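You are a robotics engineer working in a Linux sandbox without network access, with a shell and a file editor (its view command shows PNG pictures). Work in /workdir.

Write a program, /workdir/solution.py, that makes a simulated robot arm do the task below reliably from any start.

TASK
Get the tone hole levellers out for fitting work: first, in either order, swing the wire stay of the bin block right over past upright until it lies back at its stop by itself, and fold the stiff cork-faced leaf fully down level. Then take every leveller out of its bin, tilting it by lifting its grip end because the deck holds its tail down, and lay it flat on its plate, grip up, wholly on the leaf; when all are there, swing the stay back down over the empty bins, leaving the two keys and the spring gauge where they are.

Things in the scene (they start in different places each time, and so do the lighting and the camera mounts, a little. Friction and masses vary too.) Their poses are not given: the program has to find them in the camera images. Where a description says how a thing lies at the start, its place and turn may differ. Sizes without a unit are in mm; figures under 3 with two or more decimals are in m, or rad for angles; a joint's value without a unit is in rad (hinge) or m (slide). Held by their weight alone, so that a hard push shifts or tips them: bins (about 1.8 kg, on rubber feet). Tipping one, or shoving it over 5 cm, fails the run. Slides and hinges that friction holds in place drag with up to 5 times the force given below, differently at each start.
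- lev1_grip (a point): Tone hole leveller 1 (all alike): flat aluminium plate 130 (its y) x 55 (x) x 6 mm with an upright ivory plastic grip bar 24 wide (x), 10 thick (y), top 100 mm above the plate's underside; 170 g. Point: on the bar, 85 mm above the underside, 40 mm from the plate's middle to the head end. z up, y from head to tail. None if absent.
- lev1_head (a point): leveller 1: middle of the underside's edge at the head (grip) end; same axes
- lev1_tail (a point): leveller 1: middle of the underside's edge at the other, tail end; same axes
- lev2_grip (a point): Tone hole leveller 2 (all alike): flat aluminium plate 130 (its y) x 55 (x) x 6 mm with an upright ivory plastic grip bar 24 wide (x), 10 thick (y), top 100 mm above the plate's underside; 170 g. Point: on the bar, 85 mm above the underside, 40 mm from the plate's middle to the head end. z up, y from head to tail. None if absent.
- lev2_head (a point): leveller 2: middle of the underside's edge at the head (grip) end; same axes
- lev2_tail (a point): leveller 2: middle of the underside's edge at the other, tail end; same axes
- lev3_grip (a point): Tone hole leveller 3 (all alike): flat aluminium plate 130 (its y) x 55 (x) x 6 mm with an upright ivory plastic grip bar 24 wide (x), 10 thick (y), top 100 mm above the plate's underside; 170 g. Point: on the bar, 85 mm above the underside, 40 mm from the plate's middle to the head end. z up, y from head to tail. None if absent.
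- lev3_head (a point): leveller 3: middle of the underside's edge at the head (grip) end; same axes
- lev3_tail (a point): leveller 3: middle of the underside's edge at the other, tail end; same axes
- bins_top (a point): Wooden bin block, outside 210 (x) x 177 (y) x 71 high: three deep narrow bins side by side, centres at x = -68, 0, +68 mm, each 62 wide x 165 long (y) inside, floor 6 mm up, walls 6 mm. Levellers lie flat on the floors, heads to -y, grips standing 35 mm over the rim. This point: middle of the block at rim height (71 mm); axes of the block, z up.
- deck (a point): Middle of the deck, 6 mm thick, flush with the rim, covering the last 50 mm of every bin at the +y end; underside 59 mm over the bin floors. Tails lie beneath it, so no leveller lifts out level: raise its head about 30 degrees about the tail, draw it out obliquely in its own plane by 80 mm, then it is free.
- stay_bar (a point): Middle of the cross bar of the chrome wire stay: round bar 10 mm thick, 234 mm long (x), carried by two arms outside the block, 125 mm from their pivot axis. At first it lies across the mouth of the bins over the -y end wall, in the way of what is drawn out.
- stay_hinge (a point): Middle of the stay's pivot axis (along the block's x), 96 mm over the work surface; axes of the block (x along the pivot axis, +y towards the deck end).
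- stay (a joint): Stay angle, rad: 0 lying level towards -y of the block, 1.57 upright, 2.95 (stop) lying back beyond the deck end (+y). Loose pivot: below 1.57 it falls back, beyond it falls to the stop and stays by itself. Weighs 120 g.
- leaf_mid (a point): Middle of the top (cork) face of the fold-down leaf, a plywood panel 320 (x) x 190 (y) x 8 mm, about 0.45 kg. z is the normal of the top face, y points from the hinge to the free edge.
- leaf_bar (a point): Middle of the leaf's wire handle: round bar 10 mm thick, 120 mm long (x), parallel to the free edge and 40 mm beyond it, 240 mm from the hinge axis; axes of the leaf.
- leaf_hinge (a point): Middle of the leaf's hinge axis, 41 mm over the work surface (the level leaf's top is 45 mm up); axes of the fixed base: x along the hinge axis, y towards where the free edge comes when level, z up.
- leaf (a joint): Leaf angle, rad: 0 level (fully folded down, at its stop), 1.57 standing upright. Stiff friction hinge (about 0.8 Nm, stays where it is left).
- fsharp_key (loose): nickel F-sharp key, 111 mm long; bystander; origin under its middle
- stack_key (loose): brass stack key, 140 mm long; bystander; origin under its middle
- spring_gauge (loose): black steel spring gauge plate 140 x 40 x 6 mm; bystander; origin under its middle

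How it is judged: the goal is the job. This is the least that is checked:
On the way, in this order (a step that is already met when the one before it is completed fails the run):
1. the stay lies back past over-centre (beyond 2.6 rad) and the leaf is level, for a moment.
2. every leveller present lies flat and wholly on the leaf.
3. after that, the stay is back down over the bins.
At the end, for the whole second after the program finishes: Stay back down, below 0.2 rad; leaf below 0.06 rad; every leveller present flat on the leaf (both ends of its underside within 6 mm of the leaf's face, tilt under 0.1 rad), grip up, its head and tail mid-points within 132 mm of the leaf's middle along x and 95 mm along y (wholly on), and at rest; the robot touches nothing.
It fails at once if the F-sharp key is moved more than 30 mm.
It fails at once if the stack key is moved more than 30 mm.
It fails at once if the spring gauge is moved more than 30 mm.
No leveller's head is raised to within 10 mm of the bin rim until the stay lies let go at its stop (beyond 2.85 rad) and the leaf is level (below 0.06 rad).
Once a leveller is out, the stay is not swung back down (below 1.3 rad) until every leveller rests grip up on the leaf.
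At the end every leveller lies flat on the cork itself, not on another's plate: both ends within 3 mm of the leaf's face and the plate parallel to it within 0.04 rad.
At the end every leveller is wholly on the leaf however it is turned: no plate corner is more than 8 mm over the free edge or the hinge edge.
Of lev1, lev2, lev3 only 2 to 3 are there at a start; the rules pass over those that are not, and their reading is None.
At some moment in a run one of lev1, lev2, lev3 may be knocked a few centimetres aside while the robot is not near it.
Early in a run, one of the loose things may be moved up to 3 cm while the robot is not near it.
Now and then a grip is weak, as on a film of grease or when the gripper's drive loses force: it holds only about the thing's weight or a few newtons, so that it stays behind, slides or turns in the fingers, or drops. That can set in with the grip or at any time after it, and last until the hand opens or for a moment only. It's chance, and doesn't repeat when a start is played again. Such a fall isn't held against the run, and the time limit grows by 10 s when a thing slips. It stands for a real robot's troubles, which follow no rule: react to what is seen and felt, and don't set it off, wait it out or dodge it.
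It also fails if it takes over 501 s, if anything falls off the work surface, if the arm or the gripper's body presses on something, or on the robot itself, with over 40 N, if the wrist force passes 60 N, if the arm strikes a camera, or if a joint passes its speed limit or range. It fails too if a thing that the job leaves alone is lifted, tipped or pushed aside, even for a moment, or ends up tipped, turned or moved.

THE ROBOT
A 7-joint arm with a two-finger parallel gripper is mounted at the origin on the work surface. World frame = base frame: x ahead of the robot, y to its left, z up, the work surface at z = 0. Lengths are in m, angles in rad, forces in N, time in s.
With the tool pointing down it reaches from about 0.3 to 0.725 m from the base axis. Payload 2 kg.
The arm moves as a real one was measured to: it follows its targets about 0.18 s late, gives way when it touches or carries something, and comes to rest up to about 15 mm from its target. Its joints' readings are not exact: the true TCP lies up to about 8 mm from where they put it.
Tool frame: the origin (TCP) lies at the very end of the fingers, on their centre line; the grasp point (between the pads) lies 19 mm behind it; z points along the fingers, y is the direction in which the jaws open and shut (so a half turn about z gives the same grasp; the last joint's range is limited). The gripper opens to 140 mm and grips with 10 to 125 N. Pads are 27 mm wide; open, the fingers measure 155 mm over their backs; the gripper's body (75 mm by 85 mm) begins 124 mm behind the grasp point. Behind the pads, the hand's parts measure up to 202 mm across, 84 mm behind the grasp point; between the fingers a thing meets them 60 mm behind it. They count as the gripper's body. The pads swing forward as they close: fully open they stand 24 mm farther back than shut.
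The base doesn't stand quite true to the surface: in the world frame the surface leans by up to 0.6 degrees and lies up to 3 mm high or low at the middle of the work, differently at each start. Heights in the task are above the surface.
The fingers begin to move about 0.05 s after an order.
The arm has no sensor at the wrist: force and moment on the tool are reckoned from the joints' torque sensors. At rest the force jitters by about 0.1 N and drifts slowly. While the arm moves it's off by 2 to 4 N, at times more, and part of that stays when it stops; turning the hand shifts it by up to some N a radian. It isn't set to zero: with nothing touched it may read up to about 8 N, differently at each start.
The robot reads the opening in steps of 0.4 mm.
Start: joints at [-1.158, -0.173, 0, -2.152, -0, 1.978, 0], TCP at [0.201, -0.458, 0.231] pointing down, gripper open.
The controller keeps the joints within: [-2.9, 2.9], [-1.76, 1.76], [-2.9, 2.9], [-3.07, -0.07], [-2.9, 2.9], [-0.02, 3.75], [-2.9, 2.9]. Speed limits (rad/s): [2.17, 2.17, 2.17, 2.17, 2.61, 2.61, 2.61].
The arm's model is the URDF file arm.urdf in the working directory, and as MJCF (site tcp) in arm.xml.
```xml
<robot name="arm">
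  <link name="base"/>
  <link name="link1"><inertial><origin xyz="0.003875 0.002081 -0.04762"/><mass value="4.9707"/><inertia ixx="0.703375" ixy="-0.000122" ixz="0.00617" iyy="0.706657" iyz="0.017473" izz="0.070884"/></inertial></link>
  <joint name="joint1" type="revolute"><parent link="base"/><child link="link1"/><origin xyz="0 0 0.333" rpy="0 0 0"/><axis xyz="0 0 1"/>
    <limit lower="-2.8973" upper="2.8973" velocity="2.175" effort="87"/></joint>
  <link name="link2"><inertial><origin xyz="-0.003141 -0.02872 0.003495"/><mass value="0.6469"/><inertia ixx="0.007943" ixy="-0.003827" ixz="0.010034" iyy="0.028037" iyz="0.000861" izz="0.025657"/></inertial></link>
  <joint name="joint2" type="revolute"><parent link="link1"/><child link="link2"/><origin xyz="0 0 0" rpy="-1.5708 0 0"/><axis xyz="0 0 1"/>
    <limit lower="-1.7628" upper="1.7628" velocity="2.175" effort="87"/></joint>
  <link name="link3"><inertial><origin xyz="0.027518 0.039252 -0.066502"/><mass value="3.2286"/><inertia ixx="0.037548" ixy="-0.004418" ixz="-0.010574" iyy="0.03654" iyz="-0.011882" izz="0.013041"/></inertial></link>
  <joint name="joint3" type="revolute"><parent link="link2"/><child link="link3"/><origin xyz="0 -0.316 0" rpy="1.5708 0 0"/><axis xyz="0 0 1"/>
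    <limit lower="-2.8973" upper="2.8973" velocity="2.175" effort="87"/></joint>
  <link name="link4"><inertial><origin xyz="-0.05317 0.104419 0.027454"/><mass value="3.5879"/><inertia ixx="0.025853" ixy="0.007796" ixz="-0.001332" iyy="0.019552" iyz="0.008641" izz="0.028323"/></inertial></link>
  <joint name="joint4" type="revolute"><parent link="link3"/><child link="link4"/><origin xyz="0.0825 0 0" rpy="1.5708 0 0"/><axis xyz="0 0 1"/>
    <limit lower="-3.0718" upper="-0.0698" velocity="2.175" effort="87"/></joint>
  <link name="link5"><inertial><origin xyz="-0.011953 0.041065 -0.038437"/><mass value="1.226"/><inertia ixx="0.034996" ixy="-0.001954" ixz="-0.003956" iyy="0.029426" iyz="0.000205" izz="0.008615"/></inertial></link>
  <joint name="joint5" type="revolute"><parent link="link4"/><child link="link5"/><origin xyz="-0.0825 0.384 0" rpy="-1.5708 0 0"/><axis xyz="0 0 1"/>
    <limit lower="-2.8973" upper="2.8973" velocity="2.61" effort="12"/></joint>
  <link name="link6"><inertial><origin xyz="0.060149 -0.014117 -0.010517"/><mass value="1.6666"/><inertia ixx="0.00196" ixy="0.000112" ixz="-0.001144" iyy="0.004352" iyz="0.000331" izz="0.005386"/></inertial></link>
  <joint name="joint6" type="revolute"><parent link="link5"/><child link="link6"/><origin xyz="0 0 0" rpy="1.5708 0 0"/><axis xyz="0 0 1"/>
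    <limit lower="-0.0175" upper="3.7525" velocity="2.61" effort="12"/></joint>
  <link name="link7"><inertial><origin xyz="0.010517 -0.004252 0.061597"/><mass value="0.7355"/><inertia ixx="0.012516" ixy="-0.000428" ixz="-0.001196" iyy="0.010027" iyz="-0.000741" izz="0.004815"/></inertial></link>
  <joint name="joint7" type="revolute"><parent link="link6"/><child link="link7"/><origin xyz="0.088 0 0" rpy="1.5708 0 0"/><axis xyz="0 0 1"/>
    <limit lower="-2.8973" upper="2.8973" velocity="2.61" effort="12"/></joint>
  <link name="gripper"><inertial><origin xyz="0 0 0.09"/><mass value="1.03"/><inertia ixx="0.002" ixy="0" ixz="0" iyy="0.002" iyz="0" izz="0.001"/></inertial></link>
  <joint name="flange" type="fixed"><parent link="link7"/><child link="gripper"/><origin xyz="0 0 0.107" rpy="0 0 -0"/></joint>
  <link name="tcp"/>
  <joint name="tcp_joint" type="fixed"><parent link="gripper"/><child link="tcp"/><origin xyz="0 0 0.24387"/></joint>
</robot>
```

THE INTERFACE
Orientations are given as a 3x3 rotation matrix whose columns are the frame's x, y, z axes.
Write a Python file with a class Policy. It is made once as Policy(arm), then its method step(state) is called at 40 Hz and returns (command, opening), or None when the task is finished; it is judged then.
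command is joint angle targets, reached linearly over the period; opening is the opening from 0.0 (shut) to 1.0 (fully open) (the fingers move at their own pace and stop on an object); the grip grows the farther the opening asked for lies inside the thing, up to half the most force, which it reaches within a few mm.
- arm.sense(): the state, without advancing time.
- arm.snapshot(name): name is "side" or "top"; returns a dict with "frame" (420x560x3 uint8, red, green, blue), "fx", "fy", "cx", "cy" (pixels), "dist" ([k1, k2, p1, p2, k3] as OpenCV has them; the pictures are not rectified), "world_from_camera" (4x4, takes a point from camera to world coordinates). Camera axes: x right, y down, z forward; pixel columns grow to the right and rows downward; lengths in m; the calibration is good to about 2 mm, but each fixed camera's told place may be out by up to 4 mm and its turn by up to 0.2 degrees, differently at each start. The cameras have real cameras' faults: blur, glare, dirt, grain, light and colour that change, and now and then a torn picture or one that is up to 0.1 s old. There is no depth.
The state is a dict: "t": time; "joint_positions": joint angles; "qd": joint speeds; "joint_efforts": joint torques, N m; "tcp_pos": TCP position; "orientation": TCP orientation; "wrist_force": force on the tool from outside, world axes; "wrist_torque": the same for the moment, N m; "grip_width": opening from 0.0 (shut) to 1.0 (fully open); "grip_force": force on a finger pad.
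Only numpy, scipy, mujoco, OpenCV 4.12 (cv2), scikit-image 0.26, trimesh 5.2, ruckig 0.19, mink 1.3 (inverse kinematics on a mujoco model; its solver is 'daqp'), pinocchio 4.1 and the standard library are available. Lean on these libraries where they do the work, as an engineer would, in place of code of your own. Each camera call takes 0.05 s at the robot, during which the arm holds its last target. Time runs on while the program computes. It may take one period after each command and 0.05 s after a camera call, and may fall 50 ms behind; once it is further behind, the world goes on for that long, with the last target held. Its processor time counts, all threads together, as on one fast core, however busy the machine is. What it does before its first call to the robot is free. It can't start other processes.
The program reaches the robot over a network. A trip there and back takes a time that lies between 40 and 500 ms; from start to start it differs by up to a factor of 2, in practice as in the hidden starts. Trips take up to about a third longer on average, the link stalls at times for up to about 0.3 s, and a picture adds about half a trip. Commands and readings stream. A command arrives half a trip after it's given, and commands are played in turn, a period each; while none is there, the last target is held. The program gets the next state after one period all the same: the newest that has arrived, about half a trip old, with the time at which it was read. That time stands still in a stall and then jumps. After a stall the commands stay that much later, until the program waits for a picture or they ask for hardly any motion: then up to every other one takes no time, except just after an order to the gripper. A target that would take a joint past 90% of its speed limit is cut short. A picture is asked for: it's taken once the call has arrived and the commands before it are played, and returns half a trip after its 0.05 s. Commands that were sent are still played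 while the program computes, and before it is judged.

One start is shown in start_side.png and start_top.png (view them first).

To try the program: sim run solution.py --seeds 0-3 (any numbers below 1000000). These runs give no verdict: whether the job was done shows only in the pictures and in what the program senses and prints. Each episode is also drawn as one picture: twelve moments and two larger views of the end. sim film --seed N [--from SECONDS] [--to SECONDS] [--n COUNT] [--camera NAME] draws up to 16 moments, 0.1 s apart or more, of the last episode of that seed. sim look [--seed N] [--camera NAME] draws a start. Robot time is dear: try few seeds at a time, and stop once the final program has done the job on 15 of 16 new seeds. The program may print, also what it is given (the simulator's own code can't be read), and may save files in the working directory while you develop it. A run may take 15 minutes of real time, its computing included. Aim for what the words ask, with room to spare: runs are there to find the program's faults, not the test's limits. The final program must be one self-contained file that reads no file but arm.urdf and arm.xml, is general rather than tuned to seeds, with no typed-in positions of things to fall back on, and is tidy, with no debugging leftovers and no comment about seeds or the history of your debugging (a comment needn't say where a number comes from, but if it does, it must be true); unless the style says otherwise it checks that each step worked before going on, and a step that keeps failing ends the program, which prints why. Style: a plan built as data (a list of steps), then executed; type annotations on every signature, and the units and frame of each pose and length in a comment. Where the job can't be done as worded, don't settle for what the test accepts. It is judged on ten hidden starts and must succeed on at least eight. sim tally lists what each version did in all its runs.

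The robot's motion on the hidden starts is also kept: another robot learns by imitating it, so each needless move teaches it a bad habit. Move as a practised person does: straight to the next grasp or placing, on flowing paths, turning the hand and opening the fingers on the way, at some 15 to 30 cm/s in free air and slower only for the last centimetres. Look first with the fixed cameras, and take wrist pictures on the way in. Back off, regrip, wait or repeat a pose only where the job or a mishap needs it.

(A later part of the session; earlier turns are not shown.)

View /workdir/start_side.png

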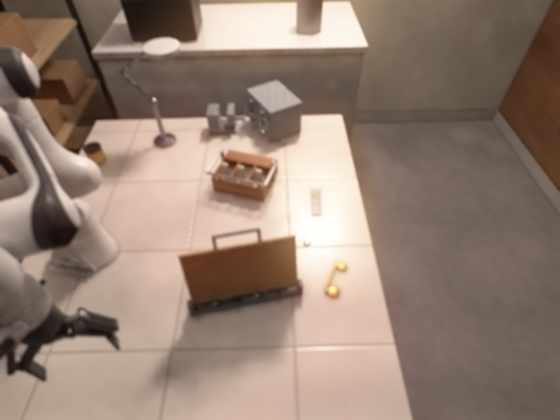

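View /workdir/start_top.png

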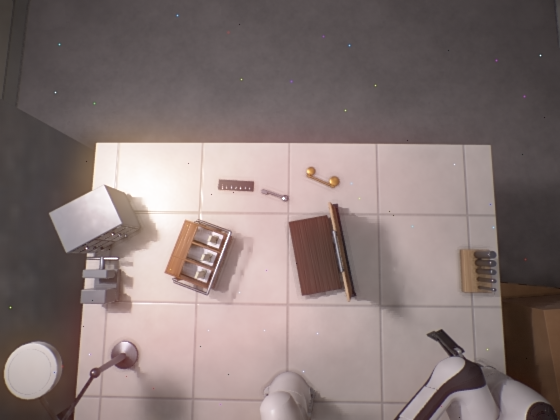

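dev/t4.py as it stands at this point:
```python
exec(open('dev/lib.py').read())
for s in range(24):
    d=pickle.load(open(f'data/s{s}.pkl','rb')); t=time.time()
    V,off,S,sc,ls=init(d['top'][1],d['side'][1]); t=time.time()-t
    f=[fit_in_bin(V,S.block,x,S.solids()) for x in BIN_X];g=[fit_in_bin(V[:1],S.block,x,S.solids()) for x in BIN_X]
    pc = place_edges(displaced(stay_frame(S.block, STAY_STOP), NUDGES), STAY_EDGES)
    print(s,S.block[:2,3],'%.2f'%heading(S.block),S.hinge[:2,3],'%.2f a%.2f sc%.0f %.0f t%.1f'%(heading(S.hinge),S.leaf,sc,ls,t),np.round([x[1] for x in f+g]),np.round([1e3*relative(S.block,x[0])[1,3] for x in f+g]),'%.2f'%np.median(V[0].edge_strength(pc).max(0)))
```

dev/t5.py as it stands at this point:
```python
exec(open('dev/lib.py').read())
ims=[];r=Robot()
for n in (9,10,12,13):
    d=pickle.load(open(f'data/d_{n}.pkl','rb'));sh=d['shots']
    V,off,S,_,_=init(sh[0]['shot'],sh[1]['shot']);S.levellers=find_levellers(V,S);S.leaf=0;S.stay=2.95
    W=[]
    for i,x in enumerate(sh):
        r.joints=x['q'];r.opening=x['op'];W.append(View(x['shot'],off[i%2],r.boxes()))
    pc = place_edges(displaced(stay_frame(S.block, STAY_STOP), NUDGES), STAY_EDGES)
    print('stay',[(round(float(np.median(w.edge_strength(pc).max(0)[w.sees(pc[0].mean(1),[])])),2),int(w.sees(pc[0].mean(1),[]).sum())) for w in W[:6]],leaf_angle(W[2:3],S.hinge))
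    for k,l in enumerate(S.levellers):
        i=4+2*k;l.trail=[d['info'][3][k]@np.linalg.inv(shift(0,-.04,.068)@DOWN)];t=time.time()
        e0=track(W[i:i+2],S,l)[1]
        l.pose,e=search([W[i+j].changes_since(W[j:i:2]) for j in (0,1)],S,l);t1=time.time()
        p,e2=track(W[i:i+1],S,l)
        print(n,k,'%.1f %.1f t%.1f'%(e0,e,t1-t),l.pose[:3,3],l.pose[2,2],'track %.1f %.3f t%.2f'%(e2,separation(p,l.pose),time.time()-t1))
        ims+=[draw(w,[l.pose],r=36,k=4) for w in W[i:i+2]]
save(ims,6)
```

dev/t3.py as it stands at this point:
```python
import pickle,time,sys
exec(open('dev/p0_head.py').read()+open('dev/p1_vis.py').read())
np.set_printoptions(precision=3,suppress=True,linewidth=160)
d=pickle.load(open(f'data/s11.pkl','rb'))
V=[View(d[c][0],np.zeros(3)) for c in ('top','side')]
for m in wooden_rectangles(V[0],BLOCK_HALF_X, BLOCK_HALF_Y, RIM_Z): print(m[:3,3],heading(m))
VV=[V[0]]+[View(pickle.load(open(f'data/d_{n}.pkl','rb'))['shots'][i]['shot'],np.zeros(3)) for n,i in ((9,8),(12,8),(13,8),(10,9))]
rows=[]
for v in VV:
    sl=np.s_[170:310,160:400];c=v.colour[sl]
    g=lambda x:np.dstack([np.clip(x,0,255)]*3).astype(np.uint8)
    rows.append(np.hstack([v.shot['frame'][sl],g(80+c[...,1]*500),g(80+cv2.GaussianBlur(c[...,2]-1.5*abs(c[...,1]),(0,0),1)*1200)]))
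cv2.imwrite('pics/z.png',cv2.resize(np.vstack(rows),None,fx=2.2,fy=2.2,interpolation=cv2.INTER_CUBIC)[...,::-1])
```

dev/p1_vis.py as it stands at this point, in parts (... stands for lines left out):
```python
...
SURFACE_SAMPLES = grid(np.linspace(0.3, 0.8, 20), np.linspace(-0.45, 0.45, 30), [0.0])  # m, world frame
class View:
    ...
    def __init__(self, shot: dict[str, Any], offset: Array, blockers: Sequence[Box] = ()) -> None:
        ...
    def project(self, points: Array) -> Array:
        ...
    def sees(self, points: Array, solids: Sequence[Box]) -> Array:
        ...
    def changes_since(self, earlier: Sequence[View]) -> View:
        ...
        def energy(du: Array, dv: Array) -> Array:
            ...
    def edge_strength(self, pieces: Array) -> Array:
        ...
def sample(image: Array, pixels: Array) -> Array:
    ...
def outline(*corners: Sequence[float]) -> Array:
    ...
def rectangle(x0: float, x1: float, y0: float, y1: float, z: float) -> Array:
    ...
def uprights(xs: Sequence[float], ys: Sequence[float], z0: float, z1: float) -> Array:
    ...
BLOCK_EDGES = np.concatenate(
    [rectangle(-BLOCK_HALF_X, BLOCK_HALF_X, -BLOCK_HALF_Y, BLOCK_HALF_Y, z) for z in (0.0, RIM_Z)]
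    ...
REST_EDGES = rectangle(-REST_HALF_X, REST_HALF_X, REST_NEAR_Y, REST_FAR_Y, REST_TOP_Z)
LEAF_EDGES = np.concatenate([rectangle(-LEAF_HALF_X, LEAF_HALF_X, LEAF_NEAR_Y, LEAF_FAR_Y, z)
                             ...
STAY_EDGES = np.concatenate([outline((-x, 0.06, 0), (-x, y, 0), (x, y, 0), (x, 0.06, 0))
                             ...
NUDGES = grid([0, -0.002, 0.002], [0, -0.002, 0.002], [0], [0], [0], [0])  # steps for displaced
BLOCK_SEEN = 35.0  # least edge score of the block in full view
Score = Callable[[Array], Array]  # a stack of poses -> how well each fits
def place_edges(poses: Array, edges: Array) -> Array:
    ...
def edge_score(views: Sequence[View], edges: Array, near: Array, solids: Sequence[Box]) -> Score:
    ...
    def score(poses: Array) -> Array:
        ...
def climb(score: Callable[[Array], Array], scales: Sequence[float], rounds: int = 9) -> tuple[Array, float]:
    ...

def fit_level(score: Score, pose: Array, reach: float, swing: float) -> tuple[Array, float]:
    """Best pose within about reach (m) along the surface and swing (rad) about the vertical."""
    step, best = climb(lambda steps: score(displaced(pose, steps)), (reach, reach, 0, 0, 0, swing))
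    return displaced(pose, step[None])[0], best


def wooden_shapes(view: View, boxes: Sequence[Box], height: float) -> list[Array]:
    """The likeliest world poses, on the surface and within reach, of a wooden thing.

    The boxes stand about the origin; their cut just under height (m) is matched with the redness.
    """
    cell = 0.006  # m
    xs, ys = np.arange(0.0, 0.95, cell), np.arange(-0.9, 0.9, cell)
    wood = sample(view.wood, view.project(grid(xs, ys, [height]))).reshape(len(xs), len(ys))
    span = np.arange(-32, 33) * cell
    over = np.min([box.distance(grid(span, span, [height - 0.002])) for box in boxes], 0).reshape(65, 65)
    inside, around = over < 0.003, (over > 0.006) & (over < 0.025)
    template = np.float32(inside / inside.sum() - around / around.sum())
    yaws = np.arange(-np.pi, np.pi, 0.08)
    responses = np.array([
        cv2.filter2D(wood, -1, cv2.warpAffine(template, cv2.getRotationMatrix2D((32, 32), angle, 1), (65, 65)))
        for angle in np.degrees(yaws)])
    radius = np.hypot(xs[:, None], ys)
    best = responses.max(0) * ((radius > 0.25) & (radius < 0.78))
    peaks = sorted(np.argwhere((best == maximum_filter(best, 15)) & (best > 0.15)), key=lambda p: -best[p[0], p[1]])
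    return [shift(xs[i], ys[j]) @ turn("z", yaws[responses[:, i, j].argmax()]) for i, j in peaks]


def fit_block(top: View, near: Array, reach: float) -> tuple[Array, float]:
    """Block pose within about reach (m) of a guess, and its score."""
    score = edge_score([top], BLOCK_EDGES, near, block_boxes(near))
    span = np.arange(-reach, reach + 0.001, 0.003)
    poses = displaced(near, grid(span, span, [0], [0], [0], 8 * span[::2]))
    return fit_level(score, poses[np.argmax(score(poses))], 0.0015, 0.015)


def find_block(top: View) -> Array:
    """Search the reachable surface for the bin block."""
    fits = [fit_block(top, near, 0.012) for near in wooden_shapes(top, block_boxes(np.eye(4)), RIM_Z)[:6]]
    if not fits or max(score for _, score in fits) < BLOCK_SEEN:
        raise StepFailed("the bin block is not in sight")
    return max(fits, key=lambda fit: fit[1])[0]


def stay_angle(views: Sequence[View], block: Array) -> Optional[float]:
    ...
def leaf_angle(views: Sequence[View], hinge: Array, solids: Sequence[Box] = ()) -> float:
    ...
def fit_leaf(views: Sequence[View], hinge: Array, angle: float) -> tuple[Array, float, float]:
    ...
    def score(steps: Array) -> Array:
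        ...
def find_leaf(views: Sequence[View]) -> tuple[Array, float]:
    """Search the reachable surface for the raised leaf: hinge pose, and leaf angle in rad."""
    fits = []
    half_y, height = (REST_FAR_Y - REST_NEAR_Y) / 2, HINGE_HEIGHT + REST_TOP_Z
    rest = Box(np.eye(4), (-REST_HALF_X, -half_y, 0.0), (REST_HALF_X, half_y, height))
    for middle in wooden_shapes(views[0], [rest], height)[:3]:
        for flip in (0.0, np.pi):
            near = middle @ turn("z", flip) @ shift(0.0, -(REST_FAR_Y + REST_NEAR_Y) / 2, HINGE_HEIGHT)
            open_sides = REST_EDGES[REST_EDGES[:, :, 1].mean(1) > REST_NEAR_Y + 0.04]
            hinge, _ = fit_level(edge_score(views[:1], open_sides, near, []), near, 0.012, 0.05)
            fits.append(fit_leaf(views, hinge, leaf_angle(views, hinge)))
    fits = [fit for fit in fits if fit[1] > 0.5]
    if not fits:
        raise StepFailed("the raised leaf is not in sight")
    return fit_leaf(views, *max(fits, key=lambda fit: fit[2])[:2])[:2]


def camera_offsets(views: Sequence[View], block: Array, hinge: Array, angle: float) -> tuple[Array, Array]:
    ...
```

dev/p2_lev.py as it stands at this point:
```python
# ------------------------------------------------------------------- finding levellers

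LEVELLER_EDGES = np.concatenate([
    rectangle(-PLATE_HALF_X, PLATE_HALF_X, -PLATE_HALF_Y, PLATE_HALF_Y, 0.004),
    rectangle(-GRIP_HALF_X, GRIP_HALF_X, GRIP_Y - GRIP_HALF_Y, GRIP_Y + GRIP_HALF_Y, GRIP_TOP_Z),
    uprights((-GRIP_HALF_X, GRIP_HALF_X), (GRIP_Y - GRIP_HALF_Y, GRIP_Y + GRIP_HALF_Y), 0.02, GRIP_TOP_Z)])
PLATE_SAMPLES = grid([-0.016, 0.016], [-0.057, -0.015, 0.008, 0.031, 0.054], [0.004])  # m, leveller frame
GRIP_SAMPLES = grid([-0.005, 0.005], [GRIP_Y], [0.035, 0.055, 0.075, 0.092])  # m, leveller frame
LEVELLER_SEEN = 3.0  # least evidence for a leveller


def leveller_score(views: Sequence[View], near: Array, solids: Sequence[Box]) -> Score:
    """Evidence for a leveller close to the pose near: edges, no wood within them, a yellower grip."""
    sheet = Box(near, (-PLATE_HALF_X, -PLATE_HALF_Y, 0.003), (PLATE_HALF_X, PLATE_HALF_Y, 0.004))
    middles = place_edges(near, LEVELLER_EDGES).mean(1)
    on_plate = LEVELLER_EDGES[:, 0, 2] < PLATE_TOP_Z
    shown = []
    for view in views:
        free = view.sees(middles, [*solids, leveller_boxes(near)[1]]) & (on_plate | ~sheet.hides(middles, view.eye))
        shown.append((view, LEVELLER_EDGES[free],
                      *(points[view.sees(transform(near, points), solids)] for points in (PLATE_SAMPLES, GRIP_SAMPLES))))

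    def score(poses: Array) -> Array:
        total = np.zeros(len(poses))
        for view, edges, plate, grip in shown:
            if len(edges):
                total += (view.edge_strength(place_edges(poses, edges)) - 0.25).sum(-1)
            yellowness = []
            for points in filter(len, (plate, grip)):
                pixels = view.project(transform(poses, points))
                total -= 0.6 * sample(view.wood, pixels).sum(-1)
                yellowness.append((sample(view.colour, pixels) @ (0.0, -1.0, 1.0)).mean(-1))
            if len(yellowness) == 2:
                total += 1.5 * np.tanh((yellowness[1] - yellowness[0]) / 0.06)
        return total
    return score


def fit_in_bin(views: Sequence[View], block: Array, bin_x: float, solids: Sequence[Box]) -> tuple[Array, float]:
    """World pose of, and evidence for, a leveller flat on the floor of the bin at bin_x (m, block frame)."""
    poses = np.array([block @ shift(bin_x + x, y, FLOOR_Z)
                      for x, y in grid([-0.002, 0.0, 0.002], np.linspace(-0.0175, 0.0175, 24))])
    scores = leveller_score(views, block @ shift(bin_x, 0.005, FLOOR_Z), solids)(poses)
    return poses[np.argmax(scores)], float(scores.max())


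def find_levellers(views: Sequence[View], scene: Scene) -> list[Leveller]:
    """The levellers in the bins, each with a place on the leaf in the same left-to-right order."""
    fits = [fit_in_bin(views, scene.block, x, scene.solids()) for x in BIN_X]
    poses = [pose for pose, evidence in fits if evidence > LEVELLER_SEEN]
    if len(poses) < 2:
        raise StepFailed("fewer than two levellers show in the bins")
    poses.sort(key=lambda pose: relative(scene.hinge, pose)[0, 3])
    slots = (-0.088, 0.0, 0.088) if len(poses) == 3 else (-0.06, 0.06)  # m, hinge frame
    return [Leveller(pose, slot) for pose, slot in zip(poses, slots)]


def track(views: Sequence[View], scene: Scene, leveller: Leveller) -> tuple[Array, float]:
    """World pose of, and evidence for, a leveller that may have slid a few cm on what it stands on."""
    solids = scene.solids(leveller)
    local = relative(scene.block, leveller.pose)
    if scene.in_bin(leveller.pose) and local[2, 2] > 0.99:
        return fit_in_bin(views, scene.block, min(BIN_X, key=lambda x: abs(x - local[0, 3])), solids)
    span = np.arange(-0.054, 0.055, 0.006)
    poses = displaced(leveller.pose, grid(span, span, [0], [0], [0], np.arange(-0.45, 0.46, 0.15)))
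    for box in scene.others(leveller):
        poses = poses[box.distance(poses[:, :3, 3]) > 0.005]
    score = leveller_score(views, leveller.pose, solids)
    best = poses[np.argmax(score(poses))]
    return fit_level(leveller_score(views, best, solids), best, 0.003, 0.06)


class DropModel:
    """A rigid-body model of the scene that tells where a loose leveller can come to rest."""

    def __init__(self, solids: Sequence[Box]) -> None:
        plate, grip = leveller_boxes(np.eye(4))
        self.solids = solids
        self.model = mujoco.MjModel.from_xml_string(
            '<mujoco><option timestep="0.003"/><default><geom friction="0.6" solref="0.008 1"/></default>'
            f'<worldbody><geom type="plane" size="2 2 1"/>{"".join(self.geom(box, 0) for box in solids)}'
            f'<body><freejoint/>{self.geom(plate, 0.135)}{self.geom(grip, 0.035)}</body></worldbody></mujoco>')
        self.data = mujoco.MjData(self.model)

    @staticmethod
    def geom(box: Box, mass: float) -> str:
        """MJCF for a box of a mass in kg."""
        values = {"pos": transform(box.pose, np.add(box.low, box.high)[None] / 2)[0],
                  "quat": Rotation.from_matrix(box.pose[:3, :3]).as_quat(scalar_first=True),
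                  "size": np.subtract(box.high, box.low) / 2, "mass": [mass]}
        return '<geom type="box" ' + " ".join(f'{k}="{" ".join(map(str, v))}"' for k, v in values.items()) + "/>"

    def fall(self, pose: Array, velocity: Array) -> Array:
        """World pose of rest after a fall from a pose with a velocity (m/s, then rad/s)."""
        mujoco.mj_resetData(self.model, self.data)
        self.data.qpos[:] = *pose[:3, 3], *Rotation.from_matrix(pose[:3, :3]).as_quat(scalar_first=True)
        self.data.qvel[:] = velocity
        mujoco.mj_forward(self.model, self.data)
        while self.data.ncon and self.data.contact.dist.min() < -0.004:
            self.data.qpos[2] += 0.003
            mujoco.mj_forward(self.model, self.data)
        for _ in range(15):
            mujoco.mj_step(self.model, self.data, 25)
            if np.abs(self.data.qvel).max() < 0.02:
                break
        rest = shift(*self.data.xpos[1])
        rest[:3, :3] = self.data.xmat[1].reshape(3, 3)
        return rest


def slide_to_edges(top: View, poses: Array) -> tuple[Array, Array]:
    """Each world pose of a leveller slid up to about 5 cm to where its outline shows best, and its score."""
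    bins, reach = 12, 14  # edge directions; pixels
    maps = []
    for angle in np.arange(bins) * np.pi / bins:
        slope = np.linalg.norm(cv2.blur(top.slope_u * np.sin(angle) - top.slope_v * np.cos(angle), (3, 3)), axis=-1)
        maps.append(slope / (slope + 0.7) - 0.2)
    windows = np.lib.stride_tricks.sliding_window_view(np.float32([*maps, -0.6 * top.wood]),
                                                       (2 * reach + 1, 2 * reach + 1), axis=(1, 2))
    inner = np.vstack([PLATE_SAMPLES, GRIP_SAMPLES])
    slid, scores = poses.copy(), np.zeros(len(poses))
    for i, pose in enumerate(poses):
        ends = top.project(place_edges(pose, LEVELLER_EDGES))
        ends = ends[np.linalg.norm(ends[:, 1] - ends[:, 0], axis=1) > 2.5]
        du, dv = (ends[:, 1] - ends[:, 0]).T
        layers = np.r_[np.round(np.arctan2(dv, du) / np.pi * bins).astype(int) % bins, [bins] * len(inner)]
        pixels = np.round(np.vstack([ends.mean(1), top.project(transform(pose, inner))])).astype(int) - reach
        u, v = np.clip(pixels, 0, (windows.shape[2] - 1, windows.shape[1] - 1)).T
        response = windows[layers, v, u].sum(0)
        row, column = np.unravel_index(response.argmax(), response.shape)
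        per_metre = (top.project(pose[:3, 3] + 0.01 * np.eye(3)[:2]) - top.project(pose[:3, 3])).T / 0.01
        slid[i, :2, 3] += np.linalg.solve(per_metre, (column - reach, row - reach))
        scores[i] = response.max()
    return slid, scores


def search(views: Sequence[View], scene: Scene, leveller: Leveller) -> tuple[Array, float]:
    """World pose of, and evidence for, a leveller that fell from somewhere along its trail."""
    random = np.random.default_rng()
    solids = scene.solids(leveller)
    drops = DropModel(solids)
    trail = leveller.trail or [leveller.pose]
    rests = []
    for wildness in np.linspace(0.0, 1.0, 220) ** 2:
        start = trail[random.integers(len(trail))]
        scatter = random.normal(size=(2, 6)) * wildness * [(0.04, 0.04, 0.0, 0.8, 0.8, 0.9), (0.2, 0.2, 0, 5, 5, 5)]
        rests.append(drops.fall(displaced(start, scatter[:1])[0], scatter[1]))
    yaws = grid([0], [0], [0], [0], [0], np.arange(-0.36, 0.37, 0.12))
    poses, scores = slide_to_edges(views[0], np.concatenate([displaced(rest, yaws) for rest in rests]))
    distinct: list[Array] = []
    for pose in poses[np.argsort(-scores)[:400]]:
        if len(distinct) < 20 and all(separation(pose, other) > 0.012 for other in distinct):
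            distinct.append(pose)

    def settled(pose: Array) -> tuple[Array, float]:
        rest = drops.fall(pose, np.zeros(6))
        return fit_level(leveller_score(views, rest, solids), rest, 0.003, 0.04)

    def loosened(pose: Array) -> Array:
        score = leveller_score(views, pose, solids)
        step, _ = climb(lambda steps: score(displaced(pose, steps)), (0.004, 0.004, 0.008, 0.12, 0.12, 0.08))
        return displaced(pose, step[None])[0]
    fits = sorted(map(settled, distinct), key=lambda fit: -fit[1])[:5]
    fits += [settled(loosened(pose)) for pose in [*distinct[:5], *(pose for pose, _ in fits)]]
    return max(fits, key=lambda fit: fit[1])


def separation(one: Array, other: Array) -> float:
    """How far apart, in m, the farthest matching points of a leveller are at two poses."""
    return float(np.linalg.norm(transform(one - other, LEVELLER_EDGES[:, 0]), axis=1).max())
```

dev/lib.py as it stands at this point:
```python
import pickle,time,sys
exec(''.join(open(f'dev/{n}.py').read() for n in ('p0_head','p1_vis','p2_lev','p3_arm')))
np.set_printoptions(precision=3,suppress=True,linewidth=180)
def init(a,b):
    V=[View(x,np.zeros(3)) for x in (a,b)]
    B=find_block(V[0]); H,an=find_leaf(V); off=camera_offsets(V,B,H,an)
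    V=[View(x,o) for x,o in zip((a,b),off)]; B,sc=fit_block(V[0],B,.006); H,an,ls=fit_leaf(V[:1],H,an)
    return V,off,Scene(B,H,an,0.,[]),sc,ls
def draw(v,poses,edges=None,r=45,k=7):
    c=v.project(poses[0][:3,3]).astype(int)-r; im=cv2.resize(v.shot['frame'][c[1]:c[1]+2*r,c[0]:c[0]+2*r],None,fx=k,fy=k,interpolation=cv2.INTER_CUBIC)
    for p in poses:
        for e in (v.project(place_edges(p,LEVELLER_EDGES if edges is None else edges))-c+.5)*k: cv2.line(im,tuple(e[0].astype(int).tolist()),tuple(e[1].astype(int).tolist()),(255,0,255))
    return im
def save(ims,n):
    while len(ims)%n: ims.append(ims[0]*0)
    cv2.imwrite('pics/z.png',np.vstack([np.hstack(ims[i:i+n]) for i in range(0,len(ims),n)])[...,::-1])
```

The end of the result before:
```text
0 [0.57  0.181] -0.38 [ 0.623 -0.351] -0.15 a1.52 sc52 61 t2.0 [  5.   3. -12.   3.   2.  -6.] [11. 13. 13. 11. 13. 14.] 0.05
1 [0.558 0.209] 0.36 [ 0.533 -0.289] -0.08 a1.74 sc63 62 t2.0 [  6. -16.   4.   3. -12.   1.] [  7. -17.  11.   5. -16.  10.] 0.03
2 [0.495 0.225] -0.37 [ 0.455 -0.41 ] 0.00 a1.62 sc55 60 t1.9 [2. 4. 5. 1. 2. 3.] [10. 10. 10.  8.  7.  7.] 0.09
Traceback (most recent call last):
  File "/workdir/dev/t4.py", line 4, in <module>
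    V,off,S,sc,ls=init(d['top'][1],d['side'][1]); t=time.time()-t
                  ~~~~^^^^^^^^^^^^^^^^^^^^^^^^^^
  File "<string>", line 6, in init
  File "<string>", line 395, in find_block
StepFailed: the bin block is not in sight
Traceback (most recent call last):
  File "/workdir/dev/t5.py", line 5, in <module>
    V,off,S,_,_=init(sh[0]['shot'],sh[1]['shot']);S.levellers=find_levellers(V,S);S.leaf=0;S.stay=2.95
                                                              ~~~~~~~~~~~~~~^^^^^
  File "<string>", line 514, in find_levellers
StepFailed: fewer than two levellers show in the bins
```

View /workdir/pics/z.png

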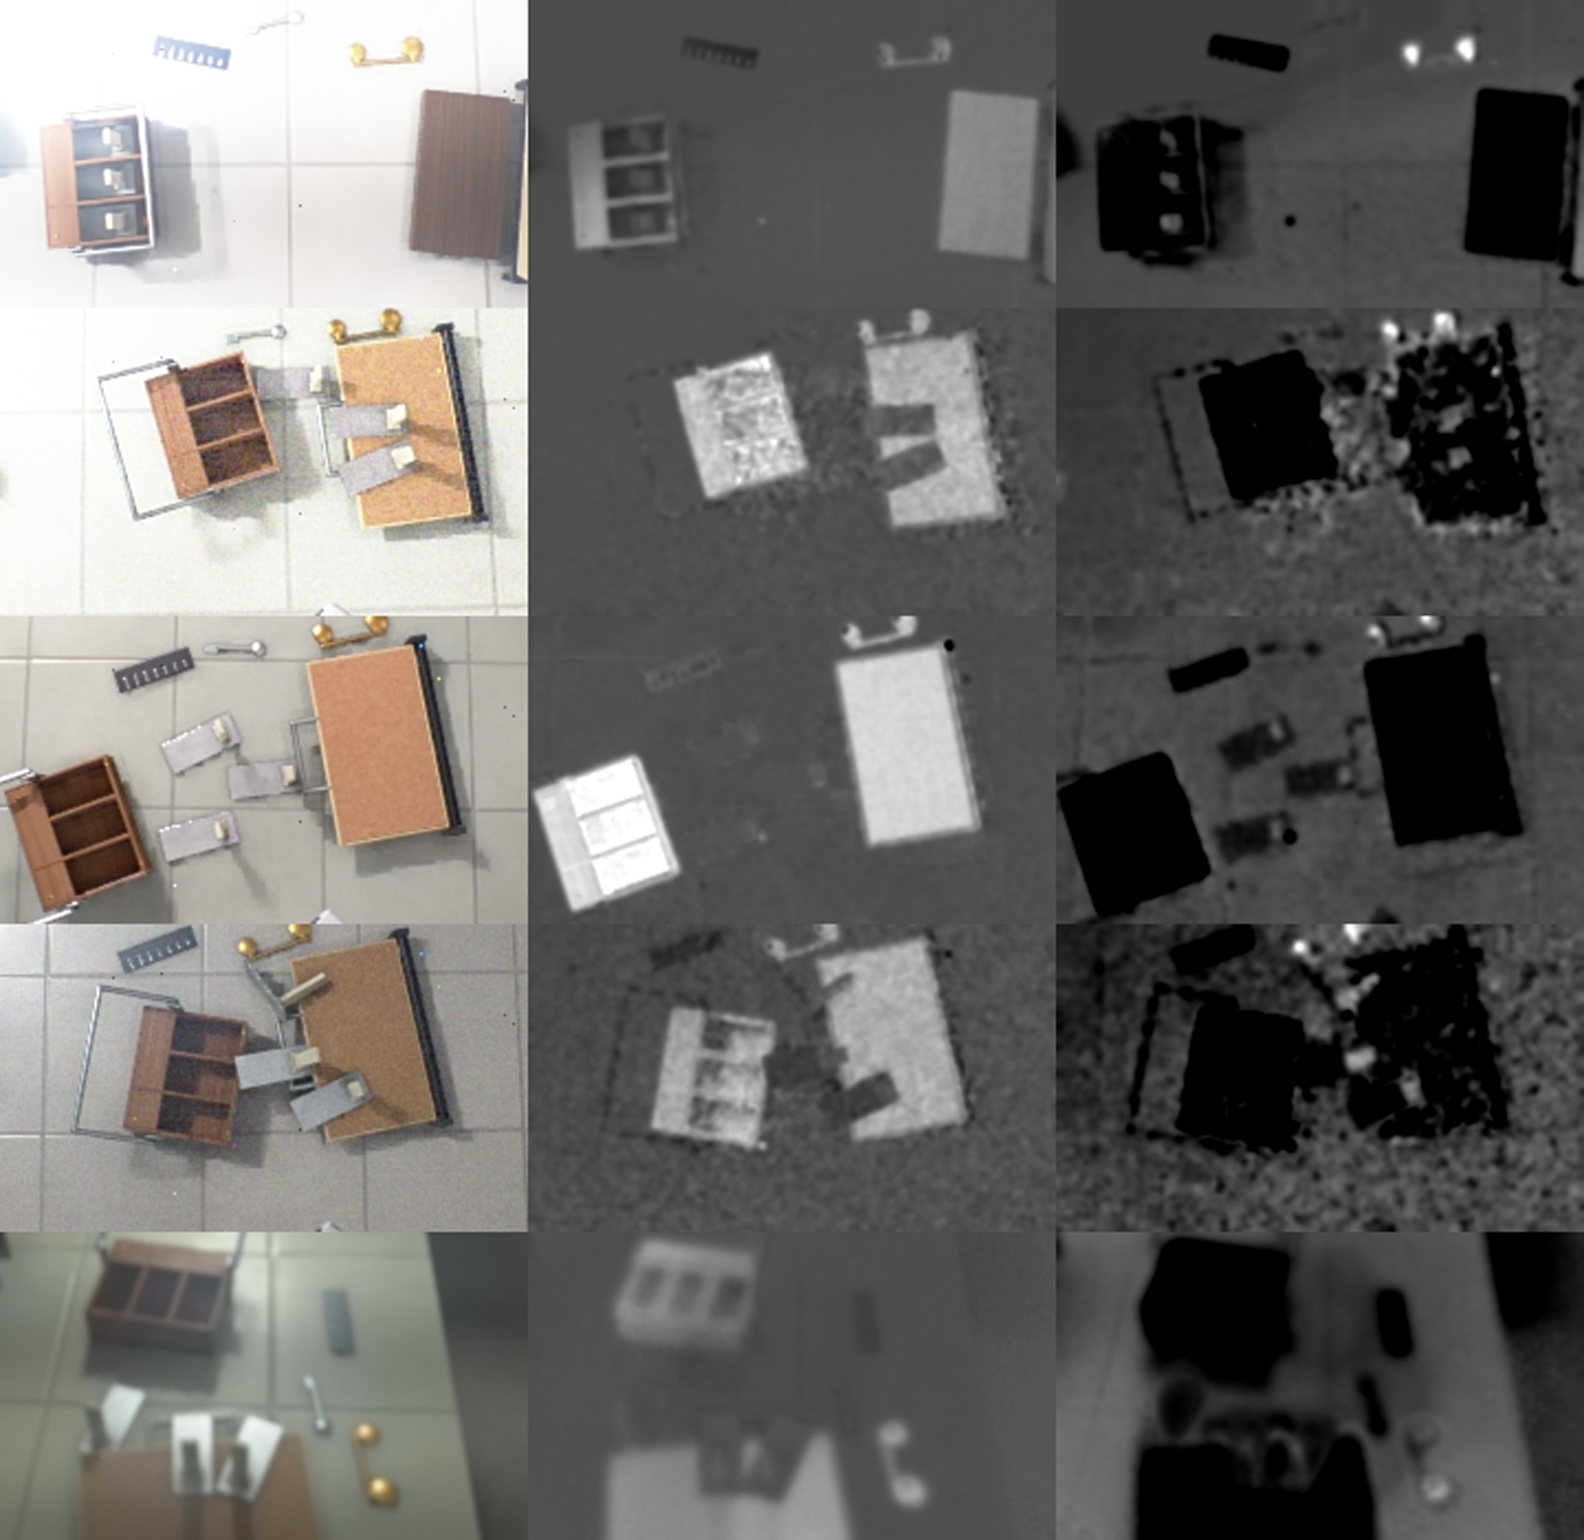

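```bash
cd /workdir; python3 - <<'E'
p='dev/p1_vis.py';s=open(p).read()
a=s.index('def wooden_shapes');b=s.index('def fit_block')
s=s[:a]+'''def wooden_shapes(view: View, boxes: Sequence[Box], height: float, taken: Sequence[Box] = ()) -> list[Array]:
    """World poses, likeliest first, of a wooden thing on the surface, within reach and off the taken boxes.

    Its boxes stand about the origin; their cut just under height (m) is matched with the redness.
    """
    cell = 0.006  # m
    xs, ys = np.arange(0.0, 0.95, cell), np.arange(-0.9, 0.9, cell)
    places = grid(xs, ys, [height]).reshape(len(xs), len(ys), 3)
    redness = sample(view.colour, view.project(places))[..., 1]
    redness = np.tanh((redness - cv2.blur(redness, (70, 70))) / 0.2)
    span = np.arange(-32, 33) * cell
    cut = grid(span, span, [height - 0.002]).reshape(65, 65, 3)
    hull = Box(np.eye(4), np.min([box.low for box in boxes], 0), np.max([box.high for box in boxes], 0))
    inside = np.min([box.distance(cut) for box in boxes], 0) < 0.003
    around = np.abs(hull.distance(cut) - 0.015) < 0.011
    template = np.float32(inside / inside.sum() - around / around.sum())
    yaws = np.linspace(-np.pi, np.pi, 72, endpoint=False)
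    match = np.array([
        cv2.filter2D(redness, -1, cv2.warpAffine(template, cv2.getRotationMatrix2D((32, 32), angle, 1), (65, 65)))
        for angle in np.degrees(yaws)])
    match *= np.abs(np.hypot(xs[:, None], ys) - 0.52) < 0.26
    for box in taken:
        match *= box.distance(places) > 0.1
    peaks = np.argwhere((match == maximum_filter(match, (9, 9, 9), mode="wrap")) & (match > 0.05))
    return [shift(xs[i], ys[j]) @ turn("z", yaws[k]) for k, i, j in sorted(peaks, key=lambda p: -match[tuple(p)])]


'''+s[b:]
s=s.replace('def find_block(top: View)','def find_block(top: View, taken: Sequence[Box])').replace('for the bin block."""','for the bin block, away from the taken boxes."""').replace("RIM_Z)[:6]]","RIM_Z, taken)[:7]]").replace("(top, near, 0.012)","(top, near, 0.015)")
a=s.index("        for flip in (0.0, np.pi):");b=s.index("    fits = [fit for fit in fits if fit[1] > 0.5]")
s=s[:a].replace("[rest], height)[:3]","[rest], height)[:6]")+'''        near = middle @ shift(0.0, -REST_NEAR_Y - half_y, HINGE_HEIGHT)
        open_sides = REST_EDGES[REST_EDGES[:, :, 1].mean(1) > REST_NEAR_Y + 0.04]
        hinge, _ = fit_level(edge_score(views[:1], open_sides, near, []), near, 0.012, 0.05)
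        fits.append(fit_leaf(views, hinge, leaf_angle(views, hinge)))
'''+s[b:]
open(p,'w').write(s)
p='dev/p2_lev.py';s=open(p).read()
s=s.replace("float(scores.max())\n","float(scores.max()) + HIDDEN_IN_BIN\n").replace("for a leveller\n","for a leveller\nHIDDEN_IN_BIN = 4.5  # evidence allowed for the edges that the deck and the walls hide\n")
open(p,'w').write(s)
E
sed -i 's/B=find_block(V\[0\]); H,an=find_leaf(V);/H,an=find_leaf(V); B=find_block(V[0],leaf_boxes(H,an));/' dev/lib.py
export OMP_NUM_THREADS=1; python3 dev/t4.py > dev/o4 2>&1 & python3 dev/t5.py; wait; cat dev/o4
```

View /workdir/pics/z.png

```text
stay [(0.02, 35), (0.04, 35), (0.51, 2), (0.38, 25), (0.49, 35), (0.38, 35)] 0.14
9 0 -13.3 9.7 t2.1 [ 0.545 -0.16   0.046] 0.9999525842675131 track 5.7 0.003 t0.05
9 1 -10.0 11.9 t1.9 [ 0.624 -0.151  0.046] 0.9998946532269786 track 5.0 0.003 t0.05
9 2 -7.2 -0.1 t2.1 [ 0.694 -0.004  0.06 ] -0.4637569760555274 track 2.2 0.005 t0.05
stay [(0.03, 35), (0.03, 35), (0.49, 14), (0.37, 27), (0.52, 35), (0.42, 35)] 0.0
10 0 -10.8 10.0 t1.8 [ 0.414 -0.03  -0.   ] 0.9999999999651826 track 3.2 0.000 t0.05
10 1 -9.3 15.3 t2.1 [ 0.545 -0.116  0.046] 0.9999639932246986 track 6.4 0.006 t0.05
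10 2 -7.0 13.3 t2.1 [ 0.625 -0.119  0.046] 0.9998108867339109 track 5.4 0.002 t0.05
stay [(0.06, 35), (0.23, 35), (0.38, 14), (0.4, 28), (0.53, 35), (0.41, 35)] 0.12
12 0 -15.0 3.0 t2.0 [ 0.44   0.135 -0.   ] 0.9999999999662814 track 3.4 0.002 t0.05
12 1 -16.7 3.8 t1.9 [ 0.537  0.022 -0.   ] 0.999999999979237 track 1.5 0.004 t0.05
12 2 -15.8 5.3 t2.0 [ 0.6    0.135 -0.   ] 0.9999999832097559 track 2.8 0.002 t0.05
stay [(0.11, 35), (0.04, 35), (0.57, 9), (0.34, 28), (0.52, 35), (0.39, 35)] 0.12
13 0 -10.3 10.0 t2.0 [ 0.508 -0.078  0.045] 0.9999999943115448 track 4.7 0.005 t0.05
13 1 -12.1 5.6 t2.0 [0.56  0.054 0.056] 0.5723718350645307 track 6.9 0.028 t0.05
13 2 -13.1 6.6 t2.1 [0.69  0.037 0.055] -0.1571651570286761 track 6.8 0.007 t0.05
0 [0.57  0.181] -0.38 [ 0.623 -0.351] -0.15 a1.52 sc52 61 t2.1 [10.  8. -8.  7.  6. -2.] [11. 13. 13. 11. 13. 14.] 0.05
1 [0.558 0.209] 0.36 [ 0.533 -0.289] -0.08 a1.74 sc63 62 t2.0 [ 11. -12.   8.   8.  -7.   6.] [  7. -17.  11.   5. -16.  10.] 0.03
2 [0.495 0.225] -0.37 [ 0.455 -0.41 ] 0.00 a1.62 sc55 60 t2.0 [7. 8. 9. 6. 7. 7.] [10. 10. 10.  8.  7.  7.] 0.09
3 [0.435 0.263] 0.02 [ 0.62  -0.226] 0.19 a1.23 sc52 60 t1.9 [-6.  8.  8. -1.  7.  7.] [-14.   4.   8. -13.   2.   7.] 0.04
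4 [0.487 0.227] -0.26 [ 0.476 -0.346] 0.18 a1.11 sc52 50 t1.9 [5. 6. 6. 5. 6. 5.] [ 7.  8. 10.  5.  7.  8.] 0.04
5 [0.487 0.21 ] 0.11 [ 0.543 -0.311] -0.09 a1.07 sc52 51 t2.0 [9. 7. 6. 8. 7. 6.] [ 5. 11. 13.  5. 14. 14.] 0.02
6 [0.454 0.164] 0.17 [ 0.442 -0.2  ] -0.15 a1.38 sc55 58 t2.1 [-9.  8.  7. -4.  8.  7.] [-7.  7. 16. -7.  4. 13.] 0.13
7 [0.55  0.263] 0.17 [ 0.504 -0.241] -0.13 a1.04 sc57 54 t2.1 [9. 8. 7. 7. 7. 7.] [11.  5.  5. 10.  5.  5.] 0.05
8 [0.529 0.324] 0.06 [ 0.525 -0.339] -0.14 a1.20 sc52 58 t2.0 [-6. 10.  9. -3.  7.  7.] [-11.   7.   4. -11.   5.   2.] 0.07
9 [0.625 0.119] 0.27 [ 0.62  -0.311] 0.12 a1.74 sc53 61 t2.1 [6. 7. 6. 7. 7. 7.] [13.  8. 13. 11.  8. 13.] 0.02
10 [0.472 0.206] -0.17 [ 0.57  -0.289] 0.14 a1.74 sc55 64 t2.0 [ 7.  7. 10.  7.  6.  7.] [ 4. 13. 10.  2. 13.  8.] 0.03
11 [0.509 0.329] 0.10 [ 0.506 -0.396] -0.11 a1.40 sc50 54 t2.0 [8. 8. 6. 8. 7. 5.] [14. 13. 10. 14. 11. 10.] 0.04
12 [0.441 0.329] 0.36 [ 0.615 -0.272] 0.18 a1.67 sc54 63 t2.0 [8. 4. 7. 7. 4. 7.] [ 8. 14.  8.  7. 14.  8.] 0.06
13 [0.551 0.169] -0.16 [ 0.631 -0.235] 0.20 a1.58 sc52 57 t2.1 [7. 5. 8. 6. 6. 7.] [14. 14.  7. 13. 11.  8.] 0.11
14 [0.468 0.303] 0.47 [ 0.527 -0.258] 0.16 a1.36 sc58 61 t2.0 [9. 6. 8. 8. 7. 7.] [7. 7. 8. 7. 7. 8.] 0.05
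15 [0.445 0.287] -0.19 [ 0.444 -0.226] -0.01 a1.60 sc54 57 t2.0 [ 7.  6. -8.  7.  7. -4.] [  5.  13. -10.   2.  10. -10.] 0.03
16 [0.42  0.331] 0.11 [ 0.431 -0.184] -0.08 a1.30 sc54 57 t1.9 [ 8. -8. 11.  8. -4.  9.] [  7. -14.  14.   7.  13.  13.] 0.13
17 [0.459 0.316] -0.22 [ 0.485 -0.374] -0.01 a1.39 sc53 54 t1.9 [7. 9. 9. 7. 8. 8.] [ 5.  2. 11.  4.  1. 10.] 0.02
18 [0.458 0.226] -0.00 [ 0.604 -0.341] 0.05 a1.06 sc55 51 t1.9 [ 9. -7. 10.  8. -4.  7.] [ 10. -13.   8.   7. -13.  10.] 0.02
19 [0.535 0.28 ] -0.16 [ 0.429 -0.254] -0.16 a1.36 sc51 60 t2.0 [5. 6. 7. 8. 8. 7.] [7. 8. 5. 7. 8. 5.] 0.05
20 [0.603 0.135] -0.23 [ 0.582 -0.27 ] 0.05 a1.10 sc54 50 t1.9 [7. 7. 8. 7. 6. 7.] [2. 7. 2. 1. 5. 1.] 0.03
21 [0.535 0.324] -0.23 [ 0.592 -0.332] 0.06 a1.05 sc54 50 t1.9 [-9.  7.  9. -6.  8.  8.] [-18.   8.   4. -18.   7.   2.] 0.05
22 [0.583 0.266] 0.50 [ 0.559 -0.265] -0.13 a1.35 sc56 52 t2.0 [ 6.  6. -9.  6.  6. -6.] [ 14.  10. -14.  14.  10. -14.] 0.07
23 [0.452 0.232] -0.25 [ 0.533 -0.154] 0.06 a1.64 sc54 56 t2.0 [ 5. -9.  9.  5. -5.  8.] [ 11. -18.   7.  11. -18.   5.] 0.04
```

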